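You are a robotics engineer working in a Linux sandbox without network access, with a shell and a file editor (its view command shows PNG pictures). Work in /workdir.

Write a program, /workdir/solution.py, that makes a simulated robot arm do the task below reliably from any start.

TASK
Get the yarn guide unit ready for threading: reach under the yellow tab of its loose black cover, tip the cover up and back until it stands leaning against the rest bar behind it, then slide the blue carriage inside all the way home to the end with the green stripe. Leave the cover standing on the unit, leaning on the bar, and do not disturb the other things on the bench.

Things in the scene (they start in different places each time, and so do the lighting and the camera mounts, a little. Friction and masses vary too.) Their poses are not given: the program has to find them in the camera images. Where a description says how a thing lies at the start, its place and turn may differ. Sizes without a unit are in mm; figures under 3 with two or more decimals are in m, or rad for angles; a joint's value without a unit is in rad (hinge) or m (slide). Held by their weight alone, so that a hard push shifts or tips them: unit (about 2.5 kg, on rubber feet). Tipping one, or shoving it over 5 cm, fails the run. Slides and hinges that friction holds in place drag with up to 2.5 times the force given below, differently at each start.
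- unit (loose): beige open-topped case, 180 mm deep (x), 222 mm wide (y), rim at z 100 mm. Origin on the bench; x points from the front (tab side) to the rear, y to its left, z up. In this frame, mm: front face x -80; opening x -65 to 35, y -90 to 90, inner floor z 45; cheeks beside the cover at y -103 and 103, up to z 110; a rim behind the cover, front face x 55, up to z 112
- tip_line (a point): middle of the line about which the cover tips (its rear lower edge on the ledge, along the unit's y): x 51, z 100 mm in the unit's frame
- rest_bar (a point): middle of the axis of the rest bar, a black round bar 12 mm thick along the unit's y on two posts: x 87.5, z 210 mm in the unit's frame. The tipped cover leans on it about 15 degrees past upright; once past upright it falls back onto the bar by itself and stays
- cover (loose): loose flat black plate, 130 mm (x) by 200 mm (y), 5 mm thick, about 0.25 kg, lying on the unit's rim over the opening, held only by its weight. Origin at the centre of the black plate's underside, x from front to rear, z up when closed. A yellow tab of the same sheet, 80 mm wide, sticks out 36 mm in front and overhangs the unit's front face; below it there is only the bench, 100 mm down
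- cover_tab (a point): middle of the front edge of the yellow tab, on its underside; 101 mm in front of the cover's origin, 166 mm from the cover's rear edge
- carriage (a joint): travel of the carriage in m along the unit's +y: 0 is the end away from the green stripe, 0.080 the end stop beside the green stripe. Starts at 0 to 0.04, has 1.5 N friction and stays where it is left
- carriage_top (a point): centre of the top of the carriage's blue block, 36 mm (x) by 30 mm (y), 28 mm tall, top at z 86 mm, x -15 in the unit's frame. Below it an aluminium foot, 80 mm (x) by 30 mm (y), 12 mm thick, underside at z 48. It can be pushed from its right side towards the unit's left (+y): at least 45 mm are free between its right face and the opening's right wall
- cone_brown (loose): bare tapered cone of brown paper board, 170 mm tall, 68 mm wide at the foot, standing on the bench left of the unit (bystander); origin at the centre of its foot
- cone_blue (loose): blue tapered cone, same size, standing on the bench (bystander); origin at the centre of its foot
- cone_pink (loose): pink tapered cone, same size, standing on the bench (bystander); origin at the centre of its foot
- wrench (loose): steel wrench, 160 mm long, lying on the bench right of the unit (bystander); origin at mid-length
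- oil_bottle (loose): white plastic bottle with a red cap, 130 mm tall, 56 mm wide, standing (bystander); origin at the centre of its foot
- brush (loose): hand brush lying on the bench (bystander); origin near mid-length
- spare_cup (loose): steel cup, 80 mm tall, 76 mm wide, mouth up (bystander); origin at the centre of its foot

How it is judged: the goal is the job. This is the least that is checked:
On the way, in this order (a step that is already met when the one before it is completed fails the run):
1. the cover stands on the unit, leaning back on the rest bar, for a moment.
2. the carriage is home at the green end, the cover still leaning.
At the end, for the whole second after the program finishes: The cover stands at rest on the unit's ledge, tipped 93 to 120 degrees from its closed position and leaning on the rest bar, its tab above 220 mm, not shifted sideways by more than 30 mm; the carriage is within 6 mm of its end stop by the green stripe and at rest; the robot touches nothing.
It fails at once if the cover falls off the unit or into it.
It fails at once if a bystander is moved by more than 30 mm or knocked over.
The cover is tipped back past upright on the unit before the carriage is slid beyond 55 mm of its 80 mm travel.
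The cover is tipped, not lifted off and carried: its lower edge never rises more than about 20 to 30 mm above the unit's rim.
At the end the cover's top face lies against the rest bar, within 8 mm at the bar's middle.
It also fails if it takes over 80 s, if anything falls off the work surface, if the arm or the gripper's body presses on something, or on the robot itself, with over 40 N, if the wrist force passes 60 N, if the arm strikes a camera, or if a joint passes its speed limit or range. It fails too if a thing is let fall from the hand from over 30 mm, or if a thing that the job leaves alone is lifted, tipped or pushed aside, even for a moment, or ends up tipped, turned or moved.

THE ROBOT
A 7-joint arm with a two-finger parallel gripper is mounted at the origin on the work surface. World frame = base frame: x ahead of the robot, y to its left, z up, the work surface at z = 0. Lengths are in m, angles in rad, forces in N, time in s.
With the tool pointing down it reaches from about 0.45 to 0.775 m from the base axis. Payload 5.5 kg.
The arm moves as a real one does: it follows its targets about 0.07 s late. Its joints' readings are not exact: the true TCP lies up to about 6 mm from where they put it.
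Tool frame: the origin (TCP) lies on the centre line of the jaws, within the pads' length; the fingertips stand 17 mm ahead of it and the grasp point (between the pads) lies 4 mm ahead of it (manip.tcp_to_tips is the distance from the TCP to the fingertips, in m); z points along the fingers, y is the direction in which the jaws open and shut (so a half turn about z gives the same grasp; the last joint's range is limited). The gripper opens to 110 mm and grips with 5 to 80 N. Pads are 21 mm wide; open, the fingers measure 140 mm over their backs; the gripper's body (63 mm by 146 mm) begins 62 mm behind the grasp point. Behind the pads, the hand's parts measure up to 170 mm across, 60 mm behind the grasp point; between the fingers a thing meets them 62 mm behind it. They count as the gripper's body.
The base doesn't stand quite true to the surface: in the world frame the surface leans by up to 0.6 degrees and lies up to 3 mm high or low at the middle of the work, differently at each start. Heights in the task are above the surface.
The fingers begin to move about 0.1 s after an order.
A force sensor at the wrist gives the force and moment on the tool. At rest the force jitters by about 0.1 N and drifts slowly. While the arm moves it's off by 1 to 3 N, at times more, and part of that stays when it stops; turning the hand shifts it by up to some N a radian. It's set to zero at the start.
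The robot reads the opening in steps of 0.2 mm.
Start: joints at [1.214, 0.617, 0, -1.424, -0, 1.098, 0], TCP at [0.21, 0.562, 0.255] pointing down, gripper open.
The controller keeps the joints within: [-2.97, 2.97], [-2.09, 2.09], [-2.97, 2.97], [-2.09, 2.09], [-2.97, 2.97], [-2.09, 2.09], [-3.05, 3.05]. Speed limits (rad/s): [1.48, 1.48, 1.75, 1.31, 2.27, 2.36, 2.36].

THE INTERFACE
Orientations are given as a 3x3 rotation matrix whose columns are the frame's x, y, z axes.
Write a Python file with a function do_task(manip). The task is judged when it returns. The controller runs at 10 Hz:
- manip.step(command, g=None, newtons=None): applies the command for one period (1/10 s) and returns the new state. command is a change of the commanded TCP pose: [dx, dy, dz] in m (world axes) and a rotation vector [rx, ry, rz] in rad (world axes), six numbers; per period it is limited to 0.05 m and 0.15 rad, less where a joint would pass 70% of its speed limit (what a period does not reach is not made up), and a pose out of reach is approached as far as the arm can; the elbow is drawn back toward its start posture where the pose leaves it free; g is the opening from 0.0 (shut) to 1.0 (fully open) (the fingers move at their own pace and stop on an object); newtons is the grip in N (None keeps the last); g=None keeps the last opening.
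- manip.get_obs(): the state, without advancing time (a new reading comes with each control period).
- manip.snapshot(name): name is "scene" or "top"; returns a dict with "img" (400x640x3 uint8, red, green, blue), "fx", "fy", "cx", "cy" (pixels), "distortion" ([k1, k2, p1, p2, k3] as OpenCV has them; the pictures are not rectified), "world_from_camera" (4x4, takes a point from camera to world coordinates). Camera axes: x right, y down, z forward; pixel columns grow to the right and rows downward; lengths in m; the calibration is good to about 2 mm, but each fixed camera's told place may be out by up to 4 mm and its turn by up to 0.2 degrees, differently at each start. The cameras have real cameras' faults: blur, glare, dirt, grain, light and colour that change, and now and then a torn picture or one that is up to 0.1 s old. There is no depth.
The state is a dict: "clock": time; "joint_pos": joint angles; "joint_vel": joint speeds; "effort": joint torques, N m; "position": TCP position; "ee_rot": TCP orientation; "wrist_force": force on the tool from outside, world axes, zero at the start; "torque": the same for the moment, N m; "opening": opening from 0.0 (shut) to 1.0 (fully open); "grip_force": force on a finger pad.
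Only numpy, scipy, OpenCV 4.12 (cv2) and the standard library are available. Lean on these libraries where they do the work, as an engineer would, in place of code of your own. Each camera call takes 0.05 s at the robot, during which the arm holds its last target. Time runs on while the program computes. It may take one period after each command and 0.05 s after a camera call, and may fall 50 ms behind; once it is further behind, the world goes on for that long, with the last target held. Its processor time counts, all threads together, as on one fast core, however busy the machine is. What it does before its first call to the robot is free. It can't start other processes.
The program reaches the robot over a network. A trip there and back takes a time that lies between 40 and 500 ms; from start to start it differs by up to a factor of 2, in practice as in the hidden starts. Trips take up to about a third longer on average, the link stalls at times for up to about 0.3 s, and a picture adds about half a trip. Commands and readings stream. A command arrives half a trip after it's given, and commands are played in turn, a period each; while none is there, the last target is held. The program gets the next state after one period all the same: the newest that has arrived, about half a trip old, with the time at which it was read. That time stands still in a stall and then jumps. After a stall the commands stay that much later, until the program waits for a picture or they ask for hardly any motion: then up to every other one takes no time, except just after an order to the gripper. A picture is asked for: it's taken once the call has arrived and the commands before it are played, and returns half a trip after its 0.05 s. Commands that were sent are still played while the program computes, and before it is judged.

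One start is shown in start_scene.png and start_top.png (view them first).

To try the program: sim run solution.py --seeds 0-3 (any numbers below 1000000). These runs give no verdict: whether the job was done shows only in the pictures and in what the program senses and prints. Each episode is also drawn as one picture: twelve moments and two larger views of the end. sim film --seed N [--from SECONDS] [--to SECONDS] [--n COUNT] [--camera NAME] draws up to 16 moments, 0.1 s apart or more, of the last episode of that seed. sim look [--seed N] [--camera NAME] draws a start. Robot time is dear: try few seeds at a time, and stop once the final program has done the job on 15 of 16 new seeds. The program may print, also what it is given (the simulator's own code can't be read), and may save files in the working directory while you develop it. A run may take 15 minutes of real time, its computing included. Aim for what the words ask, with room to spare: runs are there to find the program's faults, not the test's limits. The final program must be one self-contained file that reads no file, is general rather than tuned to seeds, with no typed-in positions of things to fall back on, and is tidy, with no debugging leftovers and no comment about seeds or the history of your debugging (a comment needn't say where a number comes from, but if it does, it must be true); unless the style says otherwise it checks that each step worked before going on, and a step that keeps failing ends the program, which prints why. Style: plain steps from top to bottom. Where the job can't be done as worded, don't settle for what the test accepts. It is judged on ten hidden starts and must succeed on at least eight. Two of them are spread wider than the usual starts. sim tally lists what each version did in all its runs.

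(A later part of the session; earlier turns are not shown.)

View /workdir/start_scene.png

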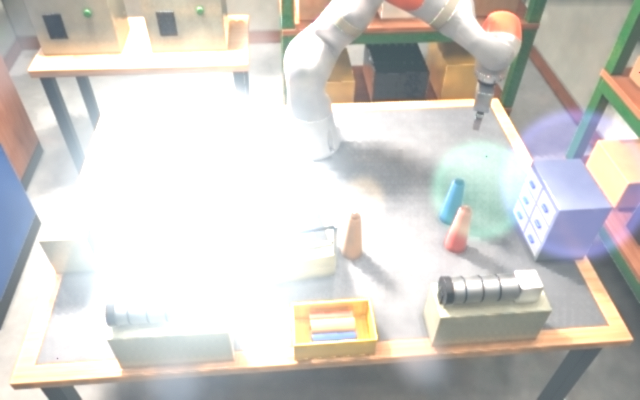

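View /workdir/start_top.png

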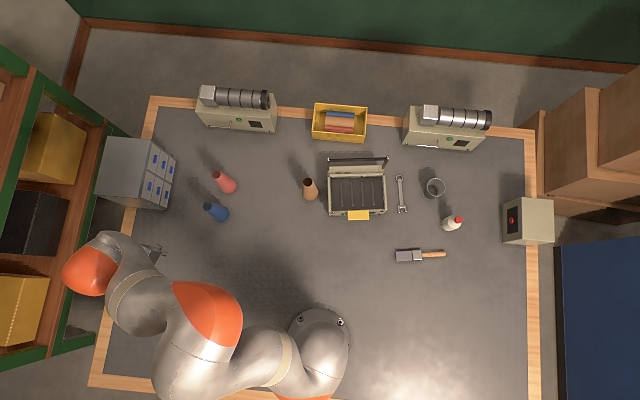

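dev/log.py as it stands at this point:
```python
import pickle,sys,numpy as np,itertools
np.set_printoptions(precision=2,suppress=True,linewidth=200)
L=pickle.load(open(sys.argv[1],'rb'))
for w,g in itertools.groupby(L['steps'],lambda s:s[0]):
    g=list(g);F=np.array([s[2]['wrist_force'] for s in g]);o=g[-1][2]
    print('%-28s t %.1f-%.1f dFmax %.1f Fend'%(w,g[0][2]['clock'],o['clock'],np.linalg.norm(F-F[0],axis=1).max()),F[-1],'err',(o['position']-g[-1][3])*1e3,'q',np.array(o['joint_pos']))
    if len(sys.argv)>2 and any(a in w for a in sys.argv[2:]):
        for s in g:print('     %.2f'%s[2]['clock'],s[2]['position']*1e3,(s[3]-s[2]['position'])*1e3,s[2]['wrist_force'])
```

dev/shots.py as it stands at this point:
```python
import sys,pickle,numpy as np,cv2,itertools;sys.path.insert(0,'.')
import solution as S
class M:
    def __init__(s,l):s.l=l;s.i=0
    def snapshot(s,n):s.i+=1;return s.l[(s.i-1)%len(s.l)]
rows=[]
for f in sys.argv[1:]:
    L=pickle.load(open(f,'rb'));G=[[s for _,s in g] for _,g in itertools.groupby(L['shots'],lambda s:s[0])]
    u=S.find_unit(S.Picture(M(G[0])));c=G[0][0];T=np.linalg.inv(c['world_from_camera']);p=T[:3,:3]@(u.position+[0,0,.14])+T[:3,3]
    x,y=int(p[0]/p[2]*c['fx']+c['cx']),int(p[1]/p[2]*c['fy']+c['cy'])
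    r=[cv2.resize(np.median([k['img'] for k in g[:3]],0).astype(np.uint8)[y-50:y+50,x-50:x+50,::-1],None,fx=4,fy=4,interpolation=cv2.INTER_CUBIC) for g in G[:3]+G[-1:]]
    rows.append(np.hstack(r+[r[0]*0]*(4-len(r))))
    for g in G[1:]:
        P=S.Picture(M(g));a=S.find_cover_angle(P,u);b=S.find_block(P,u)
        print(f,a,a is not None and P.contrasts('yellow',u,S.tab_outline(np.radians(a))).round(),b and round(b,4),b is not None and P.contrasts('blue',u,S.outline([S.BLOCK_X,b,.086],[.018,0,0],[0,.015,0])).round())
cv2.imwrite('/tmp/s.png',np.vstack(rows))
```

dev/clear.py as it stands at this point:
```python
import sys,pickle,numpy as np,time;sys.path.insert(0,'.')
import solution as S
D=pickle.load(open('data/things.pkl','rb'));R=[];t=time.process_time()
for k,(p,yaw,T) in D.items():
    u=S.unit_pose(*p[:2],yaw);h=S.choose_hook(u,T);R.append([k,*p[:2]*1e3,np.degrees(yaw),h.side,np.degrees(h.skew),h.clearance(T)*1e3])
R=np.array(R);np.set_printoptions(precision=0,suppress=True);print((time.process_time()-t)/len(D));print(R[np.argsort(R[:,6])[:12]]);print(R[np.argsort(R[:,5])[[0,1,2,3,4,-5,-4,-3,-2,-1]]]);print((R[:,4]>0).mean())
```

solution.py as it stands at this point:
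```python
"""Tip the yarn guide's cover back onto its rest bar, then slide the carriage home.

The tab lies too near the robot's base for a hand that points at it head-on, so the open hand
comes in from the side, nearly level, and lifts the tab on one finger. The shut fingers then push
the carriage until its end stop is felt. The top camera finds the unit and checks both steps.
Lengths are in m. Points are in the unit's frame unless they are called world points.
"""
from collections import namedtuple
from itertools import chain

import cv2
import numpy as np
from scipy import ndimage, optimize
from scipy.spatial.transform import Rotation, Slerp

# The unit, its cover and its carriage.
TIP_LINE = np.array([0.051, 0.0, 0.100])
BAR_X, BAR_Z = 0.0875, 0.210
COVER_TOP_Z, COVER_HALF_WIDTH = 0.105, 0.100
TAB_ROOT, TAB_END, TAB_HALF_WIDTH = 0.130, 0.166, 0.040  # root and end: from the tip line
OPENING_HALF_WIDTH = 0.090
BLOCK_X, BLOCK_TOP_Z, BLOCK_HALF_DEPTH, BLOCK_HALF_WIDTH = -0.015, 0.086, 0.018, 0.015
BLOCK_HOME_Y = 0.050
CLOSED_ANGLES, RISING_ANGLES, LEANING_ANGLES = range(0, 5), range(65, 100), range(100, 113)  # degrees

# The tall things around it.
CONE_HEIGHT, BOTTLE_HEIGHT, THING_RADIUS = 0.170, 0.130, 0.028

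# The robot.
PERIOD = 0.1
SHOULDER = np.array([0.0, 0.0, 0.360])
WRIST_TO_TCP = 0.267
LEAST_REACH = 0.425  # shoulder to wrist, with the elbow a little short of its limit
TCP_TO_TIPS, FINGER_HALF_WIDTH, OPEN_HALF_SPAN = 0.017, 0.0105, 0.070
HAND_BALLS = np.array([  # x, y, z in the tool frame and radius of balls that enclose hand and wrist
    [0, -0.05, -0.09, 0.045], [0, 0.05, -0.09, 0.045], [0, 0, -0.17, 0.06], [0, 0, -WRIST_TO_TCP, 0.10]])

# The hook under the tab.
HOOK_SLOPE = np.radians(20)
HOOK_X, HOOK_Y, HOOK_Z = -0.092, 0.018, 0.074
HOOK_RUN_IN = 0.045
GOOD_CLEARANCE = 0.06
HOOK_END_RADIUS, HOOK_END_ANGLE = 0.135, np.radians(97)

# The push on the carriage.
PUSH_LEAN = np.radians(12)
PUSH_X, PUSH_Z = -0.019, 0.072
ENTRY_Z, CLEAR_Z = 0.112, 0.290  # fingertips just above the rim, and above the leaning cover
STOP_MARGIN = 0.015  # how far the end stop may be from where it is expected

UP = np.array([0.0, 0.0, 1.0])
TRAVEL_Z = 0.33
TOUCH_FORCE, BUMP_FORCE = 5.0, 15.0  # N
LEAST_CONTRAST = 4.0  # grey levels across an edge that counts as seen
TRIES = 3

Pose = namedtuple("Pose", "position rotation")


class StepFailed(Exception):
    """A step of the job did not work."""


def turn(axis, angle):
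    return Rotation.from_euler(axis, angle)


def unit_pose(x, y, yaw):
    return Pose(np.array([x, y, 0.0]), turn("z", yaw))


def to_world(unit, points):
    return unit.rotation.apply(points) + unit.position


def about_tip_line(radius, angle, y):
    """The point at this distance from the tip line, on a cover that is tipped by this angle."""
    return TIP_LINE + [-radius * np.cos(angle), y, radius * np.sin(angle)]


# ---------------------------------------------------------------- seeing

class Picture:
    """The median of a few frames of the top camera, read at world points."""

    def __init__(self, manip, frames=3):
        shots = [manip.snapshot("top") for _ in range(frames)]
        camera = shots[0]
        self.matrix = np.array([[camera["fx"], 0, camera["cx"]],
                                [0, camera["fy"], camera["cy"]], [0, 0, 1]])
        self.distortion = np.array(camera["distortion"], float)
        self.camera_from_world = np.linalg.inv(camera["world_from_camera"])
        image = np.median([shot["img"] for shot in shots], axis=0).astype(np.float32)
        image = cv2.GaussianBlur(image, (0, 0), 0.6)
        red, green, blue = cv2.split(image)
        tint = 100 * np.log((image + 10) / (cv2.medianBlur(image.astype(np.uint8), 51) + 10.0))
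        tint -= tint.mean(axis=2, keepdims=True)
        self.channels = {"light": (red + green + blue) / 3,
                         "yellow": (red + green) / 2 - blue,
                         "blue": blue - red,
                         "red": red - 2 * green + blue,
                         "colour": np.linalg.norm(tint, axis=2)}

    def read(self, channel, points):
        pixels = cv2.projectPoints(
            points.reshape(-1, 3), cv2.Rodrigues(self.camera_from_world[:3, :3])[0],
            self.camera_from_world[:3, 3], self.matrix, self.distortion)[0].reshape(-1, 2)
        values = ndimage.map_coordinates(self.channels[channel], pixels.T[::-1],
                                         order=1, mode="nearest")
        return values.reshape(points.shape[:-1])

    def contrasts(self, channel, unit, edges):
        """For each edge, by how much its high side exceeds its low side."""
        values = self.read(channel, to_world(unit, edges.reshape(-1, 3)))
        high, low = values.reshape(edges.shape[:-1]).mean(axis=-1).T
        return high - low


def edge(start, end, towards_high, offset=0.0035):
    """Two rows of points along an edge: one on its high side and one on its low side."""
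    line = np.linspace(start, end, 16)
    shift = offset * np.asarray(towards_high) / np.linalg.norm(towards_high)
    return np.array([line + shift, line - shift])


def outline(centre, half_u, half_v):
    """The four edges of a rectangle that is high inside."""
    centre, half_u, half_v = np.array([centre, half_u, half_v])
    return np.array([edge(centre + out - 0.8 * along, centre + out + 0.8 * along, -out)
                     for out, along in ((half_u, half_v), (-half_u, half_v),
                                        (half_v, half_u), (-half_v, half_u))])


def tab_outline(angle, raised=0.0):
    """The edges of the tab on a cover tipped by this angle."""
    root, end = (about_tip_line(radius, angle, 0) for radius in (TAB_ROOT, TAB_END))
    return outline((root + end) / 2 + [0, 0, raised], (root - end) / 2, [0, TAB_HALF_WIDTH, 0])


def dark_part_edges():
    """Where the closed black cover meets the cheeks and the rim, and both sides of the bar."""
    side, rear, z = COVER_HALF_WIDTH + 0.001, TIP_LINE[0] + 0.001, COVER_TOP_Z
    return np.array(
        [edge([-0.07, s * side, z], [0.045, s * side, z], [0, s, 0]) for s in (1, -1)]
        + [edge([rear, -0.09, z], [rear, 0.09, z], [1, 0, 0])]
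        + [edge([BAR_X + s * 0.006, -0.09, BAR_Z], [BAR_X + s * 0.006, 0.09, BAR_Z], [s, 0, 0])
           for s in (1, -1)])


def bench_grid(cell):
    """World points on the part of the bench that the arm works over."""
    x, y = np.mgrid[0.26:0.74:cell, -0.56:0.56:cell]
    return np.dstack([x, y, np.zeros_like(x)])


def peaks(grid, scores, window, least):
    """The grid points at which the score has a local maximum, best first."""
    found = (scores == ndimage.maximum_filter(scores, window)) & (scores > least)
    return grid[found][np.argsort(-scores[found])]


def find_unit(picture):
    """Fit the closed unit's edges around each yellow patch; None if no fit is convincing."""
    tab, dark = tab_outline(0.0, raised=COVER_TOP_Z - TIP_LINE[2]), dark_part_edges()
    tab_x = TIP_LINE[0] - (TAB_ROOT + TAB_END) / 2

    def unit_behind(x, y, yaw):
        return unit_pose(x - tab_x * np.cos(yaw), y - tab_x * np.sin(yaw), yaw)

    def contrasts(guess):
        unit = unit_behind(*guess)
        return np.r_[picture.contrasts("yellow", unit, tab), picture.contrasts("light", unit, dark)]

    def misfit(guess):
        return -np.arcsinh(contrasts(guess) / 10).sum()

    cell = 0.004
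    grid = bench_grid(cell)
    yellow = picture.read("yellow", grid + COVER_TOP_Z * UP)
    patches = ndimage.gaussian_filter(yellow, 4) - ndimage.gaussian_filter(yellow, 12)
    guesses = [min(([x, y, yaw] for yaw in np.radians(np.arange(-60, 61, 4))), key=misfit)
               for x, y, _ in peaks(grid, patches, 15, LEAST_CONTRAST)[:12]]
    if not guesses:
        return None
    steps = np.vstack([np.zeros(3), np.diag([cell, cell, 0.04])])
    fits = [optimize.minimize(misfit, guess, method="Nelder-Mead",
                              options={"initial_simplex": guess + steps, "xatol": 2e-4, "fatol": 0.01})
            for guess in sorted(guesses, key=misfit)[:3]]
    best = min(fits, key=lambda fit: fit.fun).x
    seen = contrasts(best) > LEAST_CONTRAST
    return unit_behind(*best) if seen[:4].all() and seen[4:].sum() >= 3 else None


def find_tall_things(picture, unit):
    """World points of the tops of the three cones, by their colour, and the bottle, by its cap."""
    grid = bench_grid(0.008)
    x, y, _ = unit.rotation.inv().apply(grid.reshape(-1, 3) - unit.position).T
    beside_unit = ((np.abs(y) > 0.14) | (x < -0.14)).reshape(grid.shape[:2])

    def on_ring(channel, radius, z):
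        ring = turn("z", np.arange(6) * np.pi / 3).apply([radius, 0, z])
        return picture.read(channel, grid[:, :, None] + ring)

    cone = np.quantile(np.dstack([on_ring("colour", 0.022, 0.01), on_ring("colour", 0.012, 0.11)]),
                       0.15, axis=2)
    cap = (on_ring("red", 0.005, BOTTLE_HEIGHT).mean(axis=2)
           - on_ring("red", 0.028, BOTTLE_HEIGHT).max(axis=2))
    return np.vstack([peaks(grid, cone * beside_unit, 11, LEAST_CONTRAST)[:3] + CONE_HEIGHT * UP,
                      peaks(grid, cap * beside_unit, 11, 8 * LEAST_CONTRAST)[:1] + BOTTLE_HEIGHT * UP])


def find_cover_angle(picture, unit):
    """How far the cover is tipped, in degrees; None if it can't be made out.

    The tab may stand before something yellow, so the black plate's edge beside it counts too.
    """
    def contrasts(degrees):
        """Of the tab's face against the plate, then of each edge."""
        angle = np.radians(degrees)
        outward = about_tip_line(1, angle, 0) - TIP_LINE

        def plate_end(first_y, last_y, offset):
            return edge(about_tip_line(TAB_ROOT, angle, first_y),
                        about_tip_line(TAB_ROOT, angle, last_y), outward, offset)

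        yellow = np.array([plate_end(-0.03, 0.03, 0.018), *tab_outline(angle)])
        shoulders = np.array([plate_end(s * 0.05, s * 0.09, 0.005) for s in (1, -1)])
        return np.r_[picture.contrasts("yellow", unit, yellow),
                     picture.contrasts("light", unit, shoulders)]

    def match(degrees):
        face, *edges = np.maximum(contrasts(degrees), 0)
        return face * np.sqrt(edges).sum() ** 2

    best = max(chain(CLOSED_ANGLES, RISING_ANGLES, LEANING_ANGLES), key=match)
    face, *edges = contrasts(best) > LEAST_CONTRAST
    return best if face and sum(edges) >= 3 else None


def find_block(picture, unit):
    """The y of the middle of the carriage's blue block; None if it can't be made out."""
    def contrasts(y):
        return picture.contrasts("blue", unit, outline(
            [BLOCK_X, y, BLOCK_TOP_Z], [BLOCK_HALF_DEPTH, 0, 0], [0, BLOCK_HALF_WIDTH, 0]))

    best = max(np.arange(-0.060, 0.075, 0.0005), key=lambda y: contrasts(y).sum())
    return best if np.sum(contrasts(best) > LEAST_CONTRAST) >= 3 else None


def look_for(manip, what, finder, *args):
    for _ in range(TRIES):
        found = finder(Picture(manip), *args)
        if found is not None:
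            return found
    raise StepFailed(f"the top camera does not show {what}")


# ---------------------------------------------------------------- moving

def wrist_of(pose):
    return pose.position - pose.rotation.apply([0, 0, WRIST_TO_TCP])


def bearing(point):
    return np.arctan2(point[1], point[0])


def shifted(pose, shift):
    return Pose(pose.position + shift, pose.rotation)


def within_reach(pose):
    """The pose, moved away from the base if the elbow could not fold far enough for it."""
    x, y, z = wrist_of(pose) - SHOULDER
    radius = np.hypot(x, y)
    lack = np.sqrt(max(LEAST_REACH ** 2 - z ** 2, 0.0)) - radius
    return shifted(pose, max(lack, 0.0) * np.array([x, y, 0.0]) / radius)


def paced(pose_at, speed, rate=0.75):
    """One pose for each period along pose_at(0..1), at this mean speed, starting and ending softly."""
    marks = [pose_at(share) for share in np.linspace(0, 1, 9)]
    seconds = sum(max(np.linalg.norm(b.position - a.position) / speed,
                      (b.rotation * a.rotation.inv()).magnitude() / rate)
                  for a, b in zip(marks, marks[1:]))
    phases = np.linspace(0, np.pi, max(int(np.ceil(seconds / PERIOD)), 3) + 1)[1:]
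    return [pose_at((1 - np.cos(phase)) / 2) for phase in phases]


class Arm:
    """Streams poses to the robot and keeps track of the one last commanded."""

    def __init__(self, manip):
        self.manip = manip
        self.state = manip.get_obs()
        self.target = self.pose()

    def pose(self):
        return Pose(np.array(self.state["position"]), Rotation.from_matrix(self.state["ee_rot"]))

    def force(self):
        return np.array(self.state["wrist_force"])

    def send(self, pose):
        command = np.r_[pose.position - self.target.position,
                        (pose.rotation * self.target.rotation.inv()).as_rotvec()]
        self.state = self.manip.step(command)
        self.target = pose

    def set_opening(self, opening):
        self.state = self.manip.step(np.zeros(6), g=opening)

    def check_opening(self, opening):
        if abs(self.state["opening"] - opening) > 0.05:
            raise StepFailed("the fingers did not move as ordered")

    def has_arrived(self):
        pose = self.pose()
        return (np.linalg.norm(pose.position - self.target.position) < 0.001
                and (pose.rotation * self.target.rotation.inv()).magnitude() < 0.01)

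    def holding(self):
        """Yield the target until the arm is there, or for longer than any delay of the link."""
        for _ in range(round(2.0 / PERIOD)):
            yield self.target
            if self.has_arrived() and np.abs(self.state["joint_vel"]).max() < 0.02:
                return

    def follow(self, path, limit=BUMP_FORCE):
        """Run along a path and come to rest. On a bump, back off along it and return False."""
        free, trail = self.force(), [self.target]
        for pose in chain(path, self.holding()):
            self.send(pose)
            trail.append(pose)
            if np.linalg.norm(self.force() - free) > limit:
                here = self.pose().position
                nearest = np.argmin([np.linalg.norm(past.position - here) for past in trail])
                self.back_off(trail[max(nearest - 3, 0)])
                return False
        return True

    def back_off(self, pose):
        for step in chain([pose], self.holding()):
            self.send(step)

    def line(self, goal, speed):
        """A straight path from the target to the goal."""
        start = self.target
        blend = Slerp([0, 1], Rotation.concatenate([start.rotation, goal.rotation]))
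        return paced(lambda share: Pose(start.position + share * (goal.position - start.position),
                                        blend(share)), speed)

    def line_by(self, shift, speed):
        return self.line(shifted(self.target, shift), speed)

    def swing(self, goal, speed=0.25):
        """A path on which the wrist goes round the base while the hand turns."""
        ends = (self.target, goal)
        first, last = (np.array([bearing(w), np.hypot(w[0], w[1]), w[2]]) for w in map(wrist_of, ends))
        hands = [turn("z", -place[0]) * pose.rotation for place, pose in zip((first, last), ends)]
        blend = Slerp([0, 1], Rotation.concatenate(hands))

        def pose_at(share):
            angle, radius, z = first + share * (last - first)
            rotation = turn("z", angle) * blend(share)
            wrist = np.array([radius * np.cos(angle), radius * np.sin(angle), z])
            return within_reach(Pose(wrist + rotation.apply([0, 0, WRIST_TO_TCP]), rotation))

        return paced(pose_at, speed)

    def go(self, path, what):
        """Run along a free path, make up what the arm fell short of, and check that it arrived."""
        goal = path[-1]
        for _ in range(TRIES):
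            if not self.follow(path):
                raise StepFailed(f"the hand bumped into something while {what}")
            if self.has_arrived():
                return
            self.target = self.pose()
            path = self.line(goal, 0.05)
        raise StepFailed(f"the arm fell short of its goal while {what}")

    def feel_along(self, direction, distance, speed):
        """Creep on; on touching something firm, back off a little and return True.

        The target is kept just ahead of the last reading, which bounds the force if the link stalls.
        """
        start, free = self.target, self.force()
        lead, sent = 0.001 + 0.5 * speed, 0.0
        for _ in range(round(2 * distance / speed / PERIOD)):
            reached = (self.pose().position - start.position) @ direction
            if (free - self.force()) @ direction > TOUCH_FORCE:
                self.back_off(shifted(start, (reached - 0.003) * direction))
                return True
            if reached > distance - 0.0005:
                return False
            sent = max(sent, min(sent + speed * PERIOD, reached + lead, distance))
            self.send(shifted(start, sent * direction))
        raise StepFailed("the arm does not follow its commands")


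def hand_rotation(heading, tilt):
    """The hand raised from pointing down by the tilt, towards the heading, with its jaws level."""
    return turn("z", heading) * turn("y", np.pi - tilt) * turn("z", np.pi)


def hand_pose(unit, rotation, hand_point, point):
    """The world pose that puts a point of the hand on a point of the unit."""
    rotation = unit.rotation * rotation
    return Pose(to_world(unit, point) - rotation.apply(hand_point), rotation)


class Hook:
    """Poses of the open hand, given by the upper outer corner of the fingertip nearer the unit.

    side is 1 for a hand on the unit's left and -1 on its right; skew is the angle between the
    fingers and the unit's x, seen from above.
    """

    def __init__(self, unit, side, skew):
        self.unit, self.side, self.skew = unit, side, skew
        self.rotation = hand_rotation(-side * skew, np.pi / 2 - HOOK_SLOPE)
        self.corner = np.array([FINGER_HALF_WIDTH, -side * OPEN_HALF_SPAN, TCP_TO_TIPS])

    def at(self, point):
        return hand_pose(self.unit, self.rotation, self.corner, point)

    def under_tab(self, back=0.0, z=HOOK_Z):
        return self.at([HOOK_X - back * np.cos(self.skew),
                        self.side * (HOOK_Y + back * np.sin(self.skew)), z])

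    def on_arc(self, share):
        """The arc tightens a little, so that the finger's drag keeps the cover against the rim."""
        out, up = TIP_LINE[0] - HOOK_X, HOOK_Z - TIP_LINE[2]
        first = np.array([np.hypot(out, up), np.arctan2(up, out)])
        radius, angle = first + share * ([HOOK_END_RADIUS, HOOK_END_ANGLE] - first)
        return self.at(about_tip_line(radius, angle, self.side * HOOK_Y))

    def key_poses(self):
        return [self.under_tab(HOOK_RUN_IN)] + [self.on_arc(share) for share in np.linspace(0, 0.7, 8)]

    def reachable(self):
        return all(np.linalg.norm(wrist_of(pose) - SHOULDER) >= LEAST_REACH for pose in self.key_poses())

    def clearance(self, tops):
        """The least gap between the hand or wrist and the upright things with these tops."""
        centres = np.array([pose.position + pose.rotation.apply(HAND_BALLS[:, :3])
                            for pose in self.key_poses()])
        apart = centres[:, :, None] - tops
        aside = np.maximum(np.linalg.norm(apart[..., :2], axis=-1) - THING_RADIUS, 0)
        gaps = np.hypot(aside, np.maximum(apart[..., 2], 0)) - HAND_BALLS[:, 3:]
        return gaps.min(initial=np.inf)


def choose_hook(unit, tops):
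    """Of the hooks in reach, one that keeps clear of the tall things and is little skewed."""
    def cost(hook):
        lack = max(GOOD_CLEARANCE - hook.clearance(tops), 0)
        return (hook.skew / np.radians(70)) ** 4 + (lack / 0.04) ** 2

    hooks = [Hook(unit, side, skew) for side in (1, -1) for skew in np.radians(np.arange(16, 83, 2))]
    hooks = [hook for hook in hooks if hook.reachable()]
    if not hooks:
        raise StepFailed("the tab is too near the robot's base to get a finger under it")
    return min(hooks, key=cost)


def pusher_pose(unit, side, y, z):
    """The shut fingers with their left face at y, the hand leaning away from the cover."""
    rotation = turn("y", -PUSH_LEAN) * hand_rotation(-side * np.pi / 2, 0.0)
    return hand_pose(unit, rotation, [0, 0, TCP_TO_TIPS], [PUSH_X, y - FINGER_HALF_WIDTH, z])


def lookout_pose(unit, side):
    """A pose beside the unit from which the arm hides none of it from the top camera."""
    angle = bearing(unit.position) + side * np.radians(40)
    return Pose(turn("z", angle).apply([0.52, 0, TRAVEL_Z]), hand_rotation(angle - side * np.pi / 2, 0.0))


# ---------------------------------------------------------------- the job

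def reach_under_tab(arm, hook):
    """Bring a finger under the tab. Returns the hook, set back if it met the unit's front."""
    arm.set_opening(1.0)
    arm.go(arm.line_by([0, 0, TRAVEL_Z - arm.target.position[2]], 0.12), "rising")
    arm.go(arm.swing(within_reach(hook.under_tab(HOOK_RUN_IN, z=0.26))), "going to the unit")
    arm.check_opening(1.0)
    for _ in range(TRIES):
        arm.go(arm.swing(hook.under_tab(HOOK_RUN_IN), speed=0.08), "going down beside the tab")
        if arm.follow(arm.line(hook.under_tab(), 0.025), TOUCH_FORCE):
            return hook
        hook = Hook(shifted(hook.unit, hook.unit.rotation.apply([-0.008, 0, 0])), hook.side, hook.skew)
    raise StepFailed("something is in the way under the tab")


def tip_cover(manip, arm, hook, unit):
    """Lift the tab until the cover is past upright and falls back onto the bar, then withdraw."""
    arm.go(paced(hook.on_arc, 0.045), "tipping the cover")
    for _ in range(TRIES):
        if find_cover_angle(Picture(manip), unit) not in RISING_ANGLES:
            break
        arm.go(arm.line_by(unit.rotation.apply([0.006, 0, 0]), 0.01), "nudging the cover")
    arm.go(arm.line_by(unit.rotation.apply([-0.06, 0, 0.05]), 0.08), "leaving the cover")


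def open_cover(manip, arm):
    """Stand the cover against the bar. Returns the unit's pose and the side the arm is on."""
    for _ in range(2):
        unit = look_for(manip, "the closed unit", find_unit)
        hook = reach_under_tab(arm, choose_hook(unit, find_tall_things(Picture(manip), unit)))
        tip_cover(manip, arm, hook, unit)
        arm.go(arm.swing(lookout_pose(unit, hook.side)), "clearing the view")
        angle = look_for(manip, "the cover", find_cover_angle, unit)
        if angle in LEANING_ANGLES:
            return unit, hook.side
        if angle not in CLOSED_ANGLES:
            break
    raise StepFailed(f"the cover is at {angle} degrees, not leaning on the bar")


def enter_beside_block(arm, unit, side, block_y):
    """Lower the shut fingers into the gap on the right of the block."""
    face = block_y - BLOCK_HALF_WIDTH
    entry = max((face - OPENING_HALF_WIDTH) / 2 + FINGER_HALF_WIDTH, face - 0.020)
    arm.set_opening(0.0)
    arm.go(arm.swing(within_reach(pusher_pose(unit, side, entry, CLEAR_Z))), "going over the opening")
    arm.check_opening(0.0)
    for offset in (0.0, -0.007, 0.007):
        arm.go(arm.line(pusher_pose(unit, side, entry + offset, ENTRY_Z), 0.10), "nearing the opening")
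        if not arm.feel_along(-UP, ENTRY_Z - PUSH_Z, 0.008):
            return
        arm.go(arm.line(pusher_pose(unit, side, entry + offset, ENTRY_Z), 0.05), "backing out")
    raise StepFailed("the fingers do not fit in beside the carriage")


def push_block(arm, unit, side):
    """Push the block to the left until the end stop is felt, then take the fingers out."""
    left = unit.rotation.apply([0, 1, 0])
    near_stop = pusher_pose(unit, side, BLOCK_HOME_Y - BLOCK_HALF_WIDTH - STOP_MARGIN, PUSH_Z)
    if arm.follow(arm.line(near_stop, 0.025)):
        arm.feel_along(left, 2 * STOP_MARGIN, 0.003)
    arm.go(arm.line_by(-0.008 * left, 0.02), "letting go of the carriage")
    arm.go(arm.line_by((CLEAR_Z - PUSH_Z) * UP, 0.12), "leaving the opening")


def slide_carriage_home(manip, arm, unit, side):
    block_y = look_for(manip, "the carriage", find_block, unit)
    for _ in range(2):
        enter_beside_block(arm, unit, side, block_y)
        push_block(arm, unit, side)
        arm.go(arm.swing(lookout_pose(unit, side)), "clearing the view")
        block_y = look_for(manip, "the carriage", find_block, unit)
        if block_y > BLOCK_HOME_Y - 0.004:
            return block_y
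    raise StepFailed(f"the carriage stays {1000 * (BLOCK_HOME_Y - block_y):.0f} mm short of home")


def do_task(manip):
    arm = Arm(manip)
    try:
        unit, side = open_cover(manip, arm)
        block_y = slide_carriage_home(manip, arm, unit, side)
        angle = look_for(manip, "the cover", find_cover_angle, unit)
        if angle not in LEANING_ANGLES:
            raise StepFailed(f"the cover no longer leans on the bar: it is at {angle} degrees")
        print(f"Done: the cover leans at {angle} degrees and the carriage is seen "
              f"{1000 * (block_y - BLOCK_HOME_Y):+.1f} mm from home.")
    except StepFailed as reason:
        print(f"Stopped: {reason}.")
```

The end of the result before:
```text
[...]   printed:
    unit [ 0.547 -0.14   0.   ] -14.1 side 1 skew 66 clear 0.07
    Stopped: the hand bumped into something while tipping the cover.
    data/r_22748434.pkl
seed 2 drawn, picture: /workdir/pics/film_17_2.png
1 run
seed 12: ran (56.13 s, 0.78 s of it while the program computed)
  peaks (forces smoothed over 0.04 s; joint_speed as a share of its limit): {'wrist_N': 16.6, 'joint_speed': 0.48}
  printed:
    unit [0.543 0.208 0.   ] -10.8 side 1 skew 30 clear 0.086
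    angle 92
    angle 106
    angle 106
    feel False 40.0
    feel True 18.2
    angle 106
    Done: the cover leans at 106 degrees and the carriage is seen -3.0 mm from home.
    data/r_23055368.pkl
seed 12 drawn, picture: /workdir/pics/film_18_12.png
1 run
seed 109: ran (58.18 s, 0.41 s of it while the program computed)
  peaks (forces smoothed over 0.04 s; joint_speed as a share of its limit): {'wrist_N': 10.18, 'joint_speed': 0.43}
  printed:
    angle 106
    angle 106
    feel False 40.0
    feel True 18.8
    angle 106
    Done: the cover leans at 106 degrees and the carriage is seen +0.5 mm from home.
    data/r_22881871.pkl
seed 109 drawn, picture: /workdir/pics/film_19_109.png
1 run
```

```bash
cd /workdir; python3 dev/log.py data/r_22748434.pkl reach_under tipping| cut -c1-120; python3 dev/log.py data/r_22881871.pkl | cut -c1-100; python3 dev/shots.py data/r_23055368.pkl data/r_22881871.pkl
```

View /workdir/pics/film_17_2.png

View /tmp/s.png

```text
reach_under_tab              t 2.3-2.3 dFmax 0.0 Fend [-0.02 -0.12 -0.  ] err [ 0.01 -0.    0.01] q [ 1.21  0.62  0.   -
     2.26 [209.54 562.21 254.52] [-0.01  0.   -0.01] [-0.02 -0.12 -0.  ]
rising                       t 2.4-3.4 dFmax 2.7 Fend [ 0.11 -0.2   0.08] err [0.07 0.01 0.03] q [ 1.21  0.55 -0.   -1.3
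going to the unit            t 3.5-6.4 dFmax 9.9 Fend [-0.02  0.21  0.  ] err [ 0.   -0.04  0.  ] q [ 0.88  0.66 -0.42 -
going down beside the tab    t 6.5-9.5 dFmax 1.1 Fend [-0.11 -0.08 -0.02] err [0.03 0.   0.01] q [ 0.87  1.14 -0.38 -1.9
reach_under_tab              t 9.6-11.6 dFmax 13.7 Fend [0.06 0.09 0.04] err [ 0.08  0.06 -0.01] q [ 0.87  1.15 -0.42 -1
     9.62 [402.31 -35.95  69.95] [-0.   -0.39  0.  ] [-0.01  0.09 -0.04]
     9.74 [402.3  -36.03  70.  ] [ 0.19 -1.31 -0.05] [0.08 0.01 0.02]
     9.86 [402.28 -36.03  69.97] [ 0.49 -2.94 -0.02] [0.04 0.1  0.02]
     9.92 [402.29 -36.17  69.96] [ 0.86 -5.02 -0.02] [-0.04 -0.1  -0.  ]
     10.05 [402.45 -36.94  69.97] [ 1.18 -6.98 -0.02] [0.03 0.26 0.31]
     10.16 [402.73 -38.41  69.96] [ 1.45 -8.67 -0.01] [-0.05  0.43 -0.02]
     10.22 [402.89 -39.56  69.92] [  1.9  -11.03   0.02] [0.01 0.21 0.06]
     10.36 [403.51 -43.04  69.95] [  1.93 -11.28  -0.  ] [ 0.14 -0.06  0.02]
     10.45 [403.99 -45.74  69.94] [  2.12 -12.43   0.01] [-0.08  0.32 -0.09]
     10.53 [404.5  -48.51  69.95] [  2.28 -13.51  -0.01] [-0.    0.43 -0.25]
     10.66 [405.27 -53.06  69.95] [  2.16 -12.69  -0.01] [ 0.39  0.52 -0.4 ]
     10.76 [405.94 -56.88  69.95] [  2.1  -12.38  -0.  ] [ 0.08  0.52 -0.2 ]
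     10.86 [406.59 -60.71  69.94] [  2.   -11.71   0.01] [-0.22  0.17  0.33]
     10.95 [407.14 -63.88  69.76] [  1.93 -11.28   0.19] [-7.78 11.24  1.8 ]
     11.05 [407.77 -67.36  69.68] [-2.98 16.77  0.27] [-6.98 10.43  0.67]
     11.15 [408.34 -70.69  69.68] [-3.55 20.1   0.27] [-7.04 10.36  0.01]
     11.25 [408.82 -73.46  69.67] [-4.03 22.88  0.28] [-5.31  5.73 -1.42]
     11.36 [406.31 -59.22  70.11] [-1.52  8.63 -0.16] [-1.14  4.43 -0.33]
     11.46 [405.05 -50.69  69.77] [-0.26  0.1   0.18] [-0.2   1.35  0.02]
     11.55 [404.87 -50.52  69.94] [-0.08 -0.06  0.01] [0.06 0.09 0.04]
going down beside the tab    t 11.6-12.3 dFmax 1.6 Fend [0.01 0.12 0.05] err [ 0.12  0.03 -0.02] q [ 0.9   1.14 -0.4  -1
reach_under_tab              t 12.3-14.4 dFmax 0.8 Fend [ 0.11  0.2  -0.03] err [-0.01  0.17  0.  ] q [ 0.88  1.17 -0.48
     12.30 [394.58 -33.98  69.92] [-0.03 -0.38  0.03] [0.07 0.2  0.05]
     12.46 [394.55 -34.03  69.94] [ 0.16 -1.22  0.01] [ 0.37  0.01 -0.1 ]
     12.55 [394.53 -34.06  69.96] [ 0.43 -2.66 -0.01] [ 0.08 -0.06 -0.1 ]
     12.63 [394.54 -34.25  69.97] [ 0.77 -4.48 -0.02] [ 0.14 -0.15 -0.04]
     12.75 [394.67 -34.87  69.94] [ 1.07 -6.33  0.01] [0.3  0.26 0.09]
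     12.86 [394.91 -36.27  69.96] [ 1.34 -7.82 -0.01] [-0.02  0.54  0.07]
     12.93 [395.13 -37.4   69.94] [ 1.68 -9.92  0.01] [-0.15  0.25  0.01]
     13.00 [395.37 -38.97  69.92] [  2.04 -11.81   0.02] [ 0.1   0.16 -0.13]
     13.12 [395.95 -42.16  69.94] [  2.08 -12.23   0.  ] [0.1  0.42 0.23]
     13.26 [396.67 -46.22  69.96] [  2.   -11.83  -0.01] [0.03 0.96 0.16]
     13.36 [397.25 -49.62  69.96] [  2.05 -12.04  -0.01] [ 0.11  0.28 -0.18]
     13.43 [397.72 -52.26  69.96] [  2.18 -12.86  -0.02] [-0.11  0.34 -0.21]
     13.50 [398.13 -54.68  69.96] [  2.34 -13.67  -0.01] [ 0.17  0.16 -0.03]
     13.65 [399.09 -60.12  69.94] [  1.88 -11.11   0.  ] [0.21 0.1  0.23]
     13.72 [399.5  -62.51  69.96] [  1.9  -11.2   -0.01] [-0.01 -0.1  -0.06]
     13.85 [400.23 -66.98  69.95] [ 1.52 -8.73 -0.01] [ 0.08 -0.2  -0.16]
     13.93 [400.67 -69.27  69.96] [ 1.33 -7.91 -0.01] [0.21 0.45 0.1 ]
     14.03 [401.17 -72.25  69.95] [ 0.99 -5.83 -0.  ] [ 0.06 -0.09 -0.21]
     14.14 [401.6  -74.71  69.97] [ 0.61 -3.68 -0.02] [0.31 0.29 0.24]
     14.25 [401.94 -76.55  69.95] [ 0.28 -1.84 -0.01] [ 0.14  0.15 -0.05]
     14.36 [402.12 -77.79  69.96] [ 0.09 -0.6  -0.01] [ 0.06 -0.11  0.08]
     14.45 [402.21 -78.21  69.95] [ 0.01 -0.17 -0.  ] [ 0.11  0.2  -0.03]
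tipping the cover            t 14.5-18.1 dFmax 20.5 Fend [-0.16  0.33 -0.1 ] err [ 0.01  0.03 -0.02] q [ 0.89  0.95 -0.5
     14.53 [402.25 -78.38  69.97] [-0.06 -0.    0.16] [-0.03  0.22 -0.2 ]
     14.66 [402.23 -78.39  69.95] [-0.12  0.03  0.76] [0.18 0.4  0.04]
     14.76 [402.25 -78.39  69.95] [-0.27  0.06  1.71] [ 0.05  0.16 -0.1 ]
     14.83 [402.22 -78.39  70.04] [-0.4   0.1   2.96] [-0.03  0.29 -0.01]
     14.96 [402.17 -78.37  70.53] [-0.54  0.14  4.18] [-0.17  0.14 -0.16]
     15.06 [402.06 -78.34  71.37] [-0.64  0.15  5.41] [-0.14  0.2  -0.04]
     15.14 [401.95 -78.29  72.34] [-0.73  0.16  6.89] [0.09 0.3  0.06]
     15.25 [401.77 -78.25  74.  ] [-0.73  0.17  8.03] [-0.2   0.33 -0.31]
     15.36 [401.53 -78.2   76.08] [-0.64  0.15  9.11] [-0.14  0.51  0.09]
     15.44 [401.37 -78.16  78.  ] [-0.56  0.13 10.68] [0.14 0.24 0.13]
     15.55 [401.15 -78.12  80.88] [-0.33  0.09 11.64] [-0.03  0.24 -0.02]
     15.62 [401.04 -78.07  83.09] [-0.11  0.01 13.56] [0.02 0.04 0.1 ]
     15.76 [400.86 -78.05  87.52] [ 0.32 -0.07 13.57] [-0.01  0.6   0.1 ]
     15.83 [400.85 -78.05  90.29] [ 0.75 -0.18 15.52] [-0.02  0.32  0.17]
     15.95 [400.94 -78.03  94.92] [ 1.26 -0.35 15.86] [0.49 0.06 0.04]
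     16.05 [401.12 -78.06  99.14] [ 1.9  -0.53 16.83] [-0.29  0.31 -1.62]
     16.13 [401.39 -78.13 102.95] [ 2.67 -0.71 18.42] [-0.54  0.39 -1.92]
     16.25 [402.   -78.28 108.61] [ 3.37 -0.9  18.34] [-0.31  0.26 -1.58]
     16.34 [402.65 -78.43 113.26] [ 4.29 -1.15 19.41] [-0.04  0.13 -1.18]
     16.41 [403.25 -78.58 116.78] [ 5.57 -1.47 21.72] [-0.05  0.19 -1.61]
     16.52 [404.53 -78.93 123.14] [ 6.47 -1.66 21.26] [-0.17 -0.15 -1.73]
     16.61 [405.7  -79.21 127.79] [ 7.79 -2.01 22.54] [-0.37  0.51 -1.74]
     16.74 [407.91 -79.77 135.47] [ 8.39 -2.16 20.78] [-0.62  0.15 -1.25]
     16.79 [408.92 -79.97 138.39] [10.51 -2.75 23.76] [-0.5   0.13 -1.67]
     16.94 [412.28 -80.86 147.26] [10.6  -2.72 20.7 ] [-1.08  0.3  -0.98]
     17.02 [414.18 -81.37 151.69] [12.45 -3.16 21.96] [-0.49  0.45 -1.2 ]
     17.16 [418.13 -82.36 159.64] [12.57 -3.19 19.55] [-2.11  0.38 -0.77]
     17.19 [419.17 -82.65 161.57] [15.87 -4.   22.98] [-2.03  0.23 -0.91]
     17.35 [424.78 -84.   170.71] [14.87 -3.81 18.97] [ 0.01  1.22 -0.53]
     17.45 [428.4  -85.12 176.43] [16.09 -3.9  18.15] [-11.22   5.34   3.81]
     17.52 [430.99 -85.87 180.18] [18.56 -4.43 19.02] [-13.44   6.31   6.16]
     17.60 [434.61 -86.8  184.66] [-15.18   4.08 -22.51] [-13.32   5.94   7.56]
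     17.73 [440.75 -88.41 191.56] [-21.32   5.7  -29.41] [-14.73   5.77   8.67]
     17.85 [446.44 -89.93 197.2 ] [-27.02   7.21 -35.05] [-15.23   6.6   11.97]
     17.96 [432.17 -85.47 177.03] [-12.74   2.76 -14.89] [-2.06  0.91 -3.8 ]
     18.05 [420.12 -82.72 162.91] [-0.69  0.   -0.77] [-2.32  0.45 -2.42]
     18.12 [419.43 -82.68 162.13] [-0.01 -0.03  0.02] [-0.16  0.33 -0.1 ]
reach_under_tab              t 2.1-2.1 dFmax 0.0 Fend [ 0.01 -0.02 -0.  ] err [-0.03  0.01 -0.02] q 
rising                       t 2.2-3.1 dFmax 1.7 Fend [-0.07 -0.01  0.75] err [ 0.02  0.08 -0.04] q 
going to the unit            t 3.2-7.8 dFmax 3.7 Fend [ 0.1  -0.4   0.13] err [-0.05 -0.03 -0.02] q 
going down beside the tab    t 7.8-10.5 dFmax 1.1 Fend [ 0.59 -0.23  0.13] err [-0.02  0.02  0.05] q
reach_under_tab              t 10.6-12.8 dFmax 1.0 Fend [ 0.46 -0.32  0.2 ] err [-0.01 -0.02  0.01] 
tipping the cover            t 12.9-20.5 dFmax 1.4 Fend [ 0.49 -0.14  0.14] err [-0.02  0.03  0.02] 
leaving the cover            t 21.7-22.9 dFmax 2.1 Fend [ 0.24 -0.2   0.24] err [ 0.15 -0.05 -0.1 ] 
clearing the view            t 23.0-25.1 dFmax 1.9 Fend [ 0.7  -0.27  0.51] err [ 0.06  0.08 -0.02] 
                             t 27.1-27.1 dFmax 0.0 Fend [ 0.52 -0.11  0.22] err [ 0.01  0.01 -0.01] 
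going over the opening       t 27.2-30.4 dFmax 1.9 Fend [ 0.38 -0.1   0.39] err [-0.01 -0.03 -0.01] 
nearing the opening          t 30.4-32.6 dFmax 1.3 Fend [ 0.36 -0.11  0.16] err [-0.02  0.02 -0.04] 
feel_along                   t 32.7-37.9 dFmax 0.6 Fend [0.53 0.15 0.02] err [-0.03 -0.01  0.09] q [
push_block                   t 38.0-40.6 dFmax 3.4 Fend [ 1.96 -1.91 -1.36] err [ 0.01 -0.52 -0.  ] 
feel_along                   t 40.7-48.0 dFmax 8.5 Fend [0.75 0.04 0.15] err [-0.01 -0.08 -0.02] q [
letting go of the carriage   t 48.1-48.8 dFmax 0.4 Fend [ 0.46 -0.16 -0.02] err [ 0.    0.04 -0.01] 
leaving the opening          t 48.9-51.1 dFmax 1.4 Fend [0.38 0.2  0.14] err [-0.01  0.02  0.02] q [
clearing the view            t 51.2-54.7 dFmax 2.7 Fend [ 0.6  -0.21  0.28] err [-0.03 -0.03 -0.01] 
data/r_23055368.pkl 92 [12. 14. 25. 22.] 0.0015 [46.  2. 16. 21.]
data/r_23055368.pkl 106 [11. 30. 38. 37.] 0.0 [33. -0.  7. 12.]
data/r_23055368.pkl 106 [11. 29. 35. 36.] 0.004 [47. 49. 41. 35.]
data/r_23055368.pkl 106 [11. 29. 33. 35.] 0.047 [42. 49. 35. 33.]
data/r_22881871.pkl 106 [24. 40. 56. 59.] -0.0075 [38. 33. 33. 26.]
data/r_22881871.pkl 106 [21. 38. 52. 54.] -0.0075 [43. 47. 45. 46.]
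data/r_22881871.pkl 106 [19. 36. 47. 50.] 0.0505 [43. 41. 35. 37.]
```

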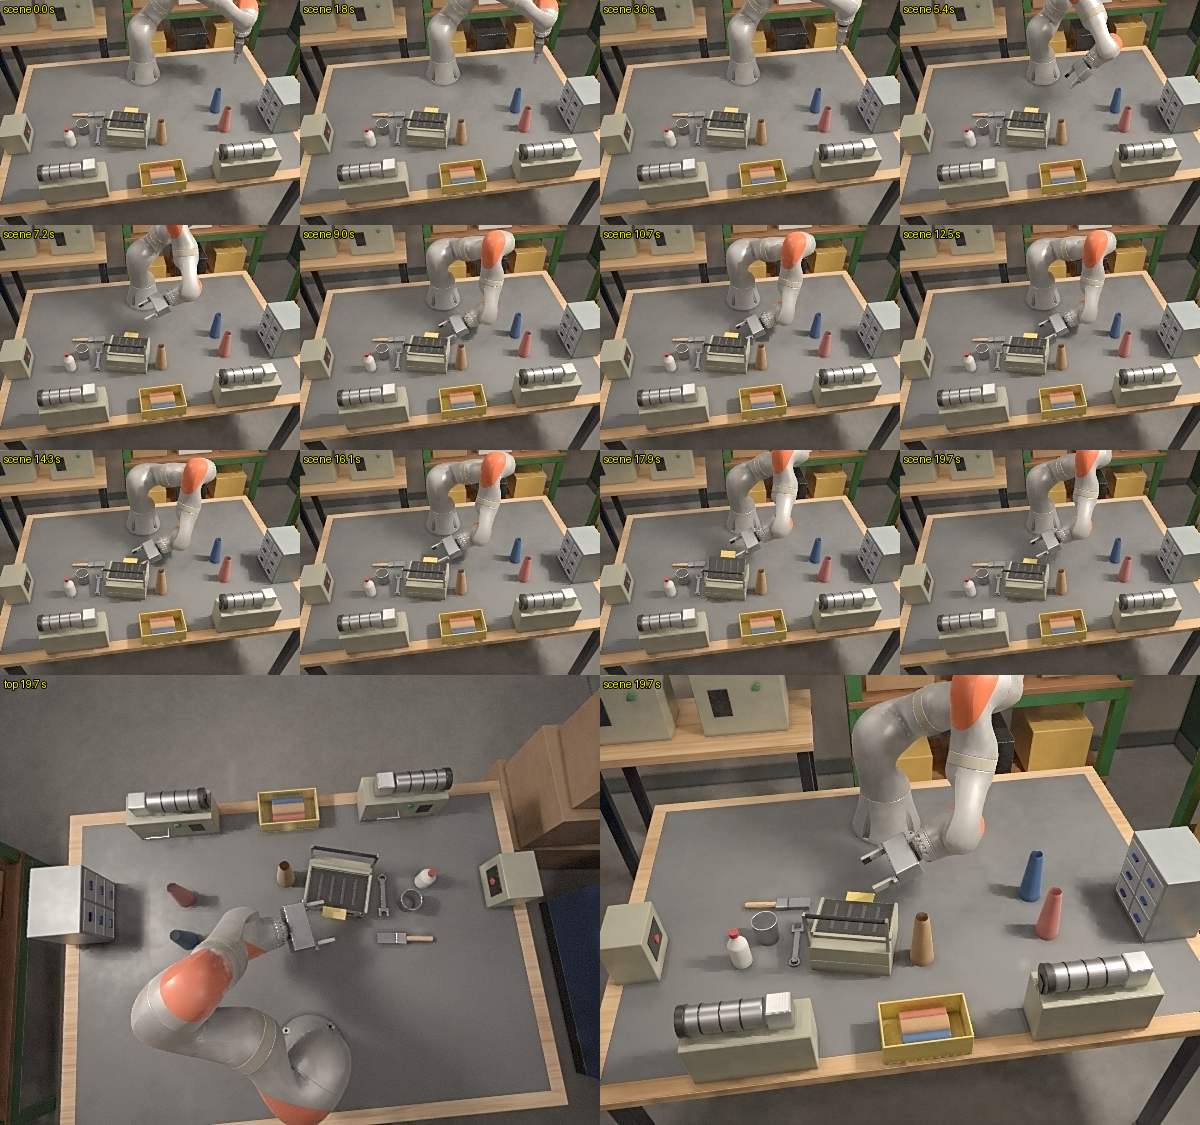

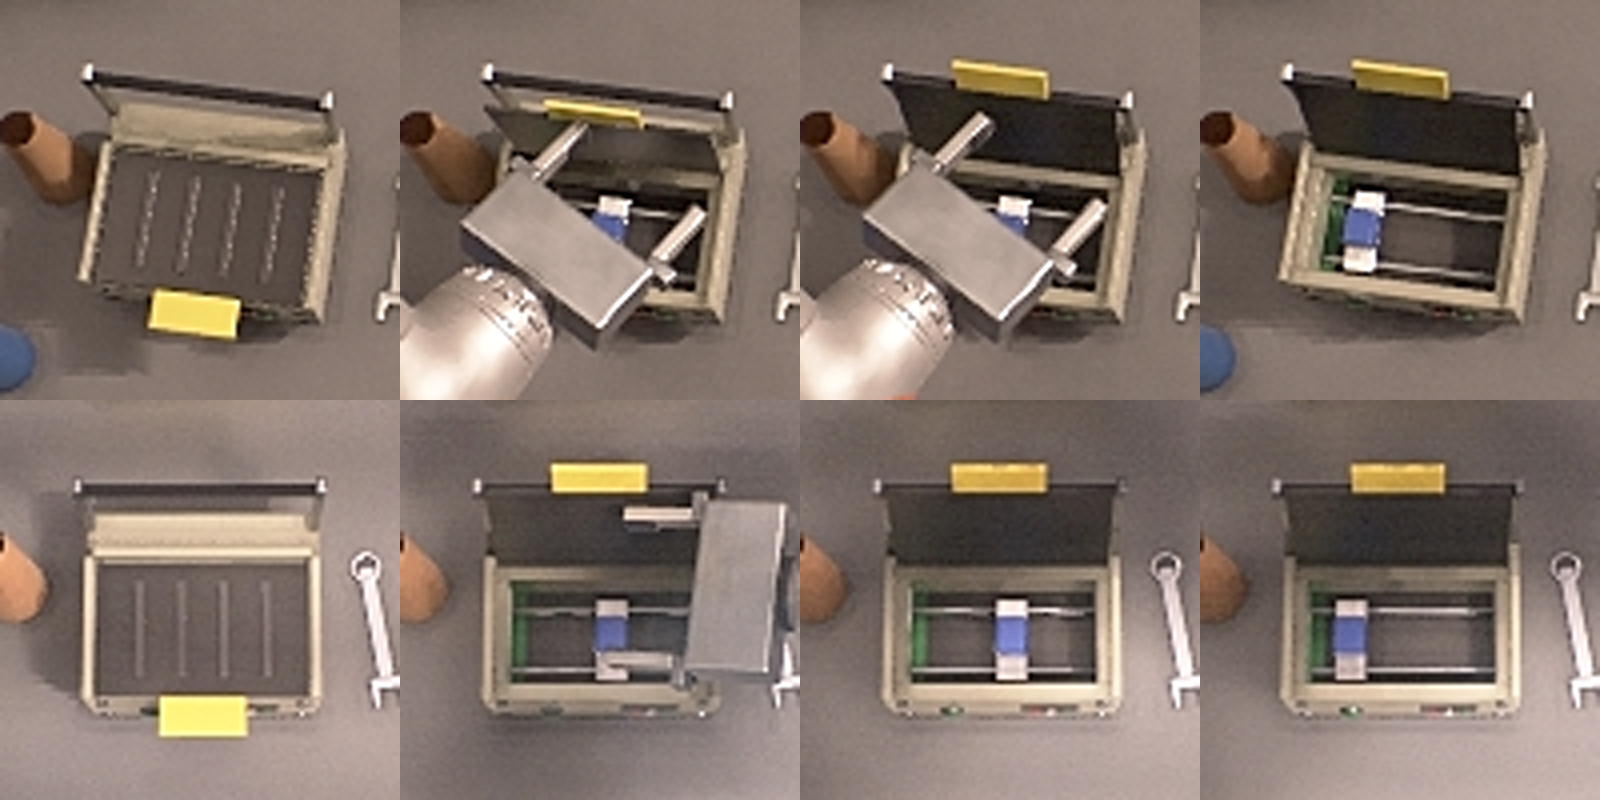

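```bash
cd /workdir; python3 dev/log.py data/r_22748434.pkl "going to" | sed -n 10,30p | cut -c1-110
python3 - <<'E'
s=open('solution.py').read()
def rep(a,b):
    global s
    assert a in s,a
    s=s.replace(a,b)
rep("-0.092, 0.018, 0.074\nHOOK_RUN_IN = 0.045","-0.093, 0.012, 0.072\nHOOK_RUN_IN = 0.055")
rep("TOUCH_FORCE, BUMP_FORCE = 5.0, 15.0  # N","TOUCH_FORCE, BUMP_FORCE, CRASH_FORCE = 5.0, 15.0, 30.0  # N, for creeping, slow and fast moves\nLAST_PUSH_START = 53.0  # s; a push begun later would overrun the time allowed")
rep("def follow(self, path, limit=BUMP_FORCE):","def follow(self, path, limit):")
rep("def go(self, path, what):","def go(self, path, what, limit=CRASH_FORCE):")
rep("if not self.follow(path):","if not self.follow(path, limit):")
rep('"tipping the cover")','"tipping the cover", BUMP_FORCE)')
rep('0.01), "nudging the cover")','0.01), "nudging the cover", TOUCH_FORCE)')
rep("arm.follow(arm.line(near_stop, 0.025))","arm.follow(arm.line(near_stop, 0.025), BUMP_FORCE)")
rep('''        arm.go(arm.swing(hook.under_tab(HOOK_RUN_IN), speed=0.08), "going down beside the tab")''','''        arm.go(arm.swing(hook.under_tab(HOOK_RUN_IN), 0.08), "going down beside the tab", BUMP_FORCE)''')
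rep('''        if block_y > BLOCK_HOME_Y - 0.004:
            return block_y
''','''        if block_y > BLOCK_HOME_Y - 0.006:
            return block_y
        if arm.state["clock"] > LAST_PUSH_START:
            break
''')
rep('''        unit = look_for(manip, "the closed unit", find_unit)
        hook = reach_under_tab(arm, choose_hook(unit, find_tall_things(Picture(manip), unit)))''','''        unit, tops = look_for(manip, "the closed unit", survey)
        hook = reach_under_tab(arm, choose_hook(unit, tops))''')
rep("def find_cover_angle(",'''def survey(picture):
    unit = find_unit(picture)
    return None if unit is None else (unit, find_tall_things(picture, unit))


def find_cover_angle(''')
open('solution.py','w').write(s)
E
python3 dev/clear.py; python3 - <<'E'
import sys,numpy as np;sys.path.insert(0,'/workdir')
import solution as S
for x in (.48,.49,.5,.52):
  r=[]
  for y in (-.2,-.1,0,.1,.2):
    for yaw in (-25,-10,0,10,25):
      u=S.unit_pose(x,y,np.radians(yaw))
      try: h=S.choose_hook(u,np.zeros((0,3)));d=min(np.linalg.norm(S.wrist_of(S.pusher_pose(u,h.side,yy,z))-S.SHOULDER) for yy in(-.05,0,.04) for z in (.072,.112));r.append('%d/%d'%(np.degrees(h.skew),d*1e3))
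      except S.StepFailed: r.append('X')
  print(x,*r)
E
```

```text
     4.04 [232.41 524.81 316.26] [ 39.53 -72.72 -22.12] [ 0.62  0.57 -0.05]
     4.16 [246.29 500.63 308.24] [ 40.95 -80.03 -21.99] [-1.94  1.2   0.78]
     4.26 [259.98 475.62 300.66] [ 42.74 -89.24 -21.91] [0.97 0.78 0.34]
     4.34 [272.17 451.97 294.08] [  45.71 -101.88  -22.14] [0.12 0.82 0.29]
     4.44 [287.45 420.58 286.23] [  44.86 -108.14  -20.18] [-0.11  0.51 -0.01]
     4.53 [300.34 392.31 279.92] [  45.33 -118.12  -18.7 ] [-1.62  0.81  0.92]
     4.66 [320.58 344.07 270.85] [  37.13 -107.94  -13.33] [0.21 0.5  0.92]
     4.73 [331.31 315.83 266.46] [  36.96 -116.85  -11.54] [ 1.19 -0.31  1.43]
     4.73 [331.31 315.83 266.46] [  46.02 -152.39  -13.17] [ 1.19 -0.31  1.43]
     4.94 [356.21 241.18 257.92] [  28.7  -111.11   -5.43] [ 3.34 -8.96 -2.73]
     5.05 [359.32 231.39 257.07] [  31.78 -132.06   -4.76] [-3.62  8.72  1.93]
     5.15 [368.44 199.44 254.9 ] [  27.62 -127.86   -2.32] [-0.6  -0.58 -0.57]
     5.22 [374.61 175.56 253.68] [  25.33 -128.52   -0.57] [ 0.68 -0.6  -1.61]
     5.36 [385.54 127.9  252.38] [  17.38 -102.08    1.36] [ 0.43  0.18 -0.82]
     5.45 [391.14  99.83 252.24] [ 14.01 -91.86   2.14] [-0.03 -0.95 -0.26]
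     5.56 [396.44  69.92 252.54] [ 10.34 -76.43   2.4 ] [-0.97  0.4   0.12]
     5.64 [399.64  49.42 252.97] [  8.29 -67.09   2.41] [ 0.23  0.04 -0.44]
     5.75 [402.89  26.32 253.69] [  5.79 -51.92   2.01] [ 0.64 -0.95 -0.18]
     5.84 [404.97   9.84 254.27] [  4.14 -40.16   1.62] [-0.03 -0.66  0.34]
     5.96 [406.86  -7.06 254.95] [  2.38 -24.83   1.  ] [-0.63 -0.2  -0.59]
     6.05 [407.89 -17.22 255.35] [  1.36 -14.67   0.6 ] [-0.7  -0.44  0.47]
0.039872501927835056
[[ 94. 556.  -4. -15.   1.  54.  21.]
 [ 43. 529. -83.  12.  -1.  50.  22.]
 [ 89. 638.   5. -17.   1.  38.  22.]
 [  6. 564.  30.  -5.   1.  62.  30.]
 [ 91. 555. 190.  -7.   1.  36.  39.]
 [ 11. 571.  48. -18.   1.  42.  43.]
 [ 44. 531.  59.  16.  -1.  64.  43.]
 [ 36. 594.  27.  -4.   1.  58.  45.]
 [104. 611.  67. -13.   1.  40.  45.]
 [ 90. 603. 158.  -2.   1.  40.  45.]
 [ 96. 570.  37.  -1.   1.  66.  47.]
 [ 63. 606.  64.  -0.   1.  56.  47.]]
[[  58.  534.  186.  -17.    1.   26.   91.]
 [  12.  539.  206.  -11.    1.   30.   81.]
 [  23.  628.  108.  -14.    1.   30.   99.]
 [  21.  602.  124.  -14.    1.   30.   80.]
 [  56.  635. -121.    8.   -1.   34.  179.]
 [ 105.  547.   46.    1.    1.   70.   80.]
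 [   2.  547. -140.  -14.    1.   72.   65.]
 [  85.  592.   23.   -2.   -1.   72.  234.]
 [  49.  544.   29.    4.   -1.   74.  204.]
 [ 109.  527.   56.    1.   -1.   82.   97.]]
0.5257731958762887
0.48 76/441 64/437 50/436 38/438 20/447 66/402 82/412 68/408 56/407 38/410 54/384 72/395 X 72/398 54/396 38/391 56/396 68/404 82/412 66/407 20/423 38/421 50/425 64/432 76/441
0.49 74/450 62/447 50/445 36/447 20/456 66/412 80/422 68/418 54/416 36/420 52/394 72/405 X 72/408 52/406 36/401 54/406 68/413 80/422 66/417 20/432 36/431 50/435 62/442 74/450
0.5 72/460 62/456 48/455 36/457 18/465 64/421 78/432 66/427 54/426 34/430 50/404 70/415 82/422 70/418 50/416 34/411 54/416 66/423 78/431 64/427 18/441 36/440 48/444 62/451 72/459
0.52 68/478 59/475 46/473 34/475 16/483 59/440 76/451 64/447 52/446 32/449 48/424 66/435 78/442 66/438 48/436 32/430 52/436 64/443 76/451 59/446 16/459 34/459 46/463 59/471 68/477
```

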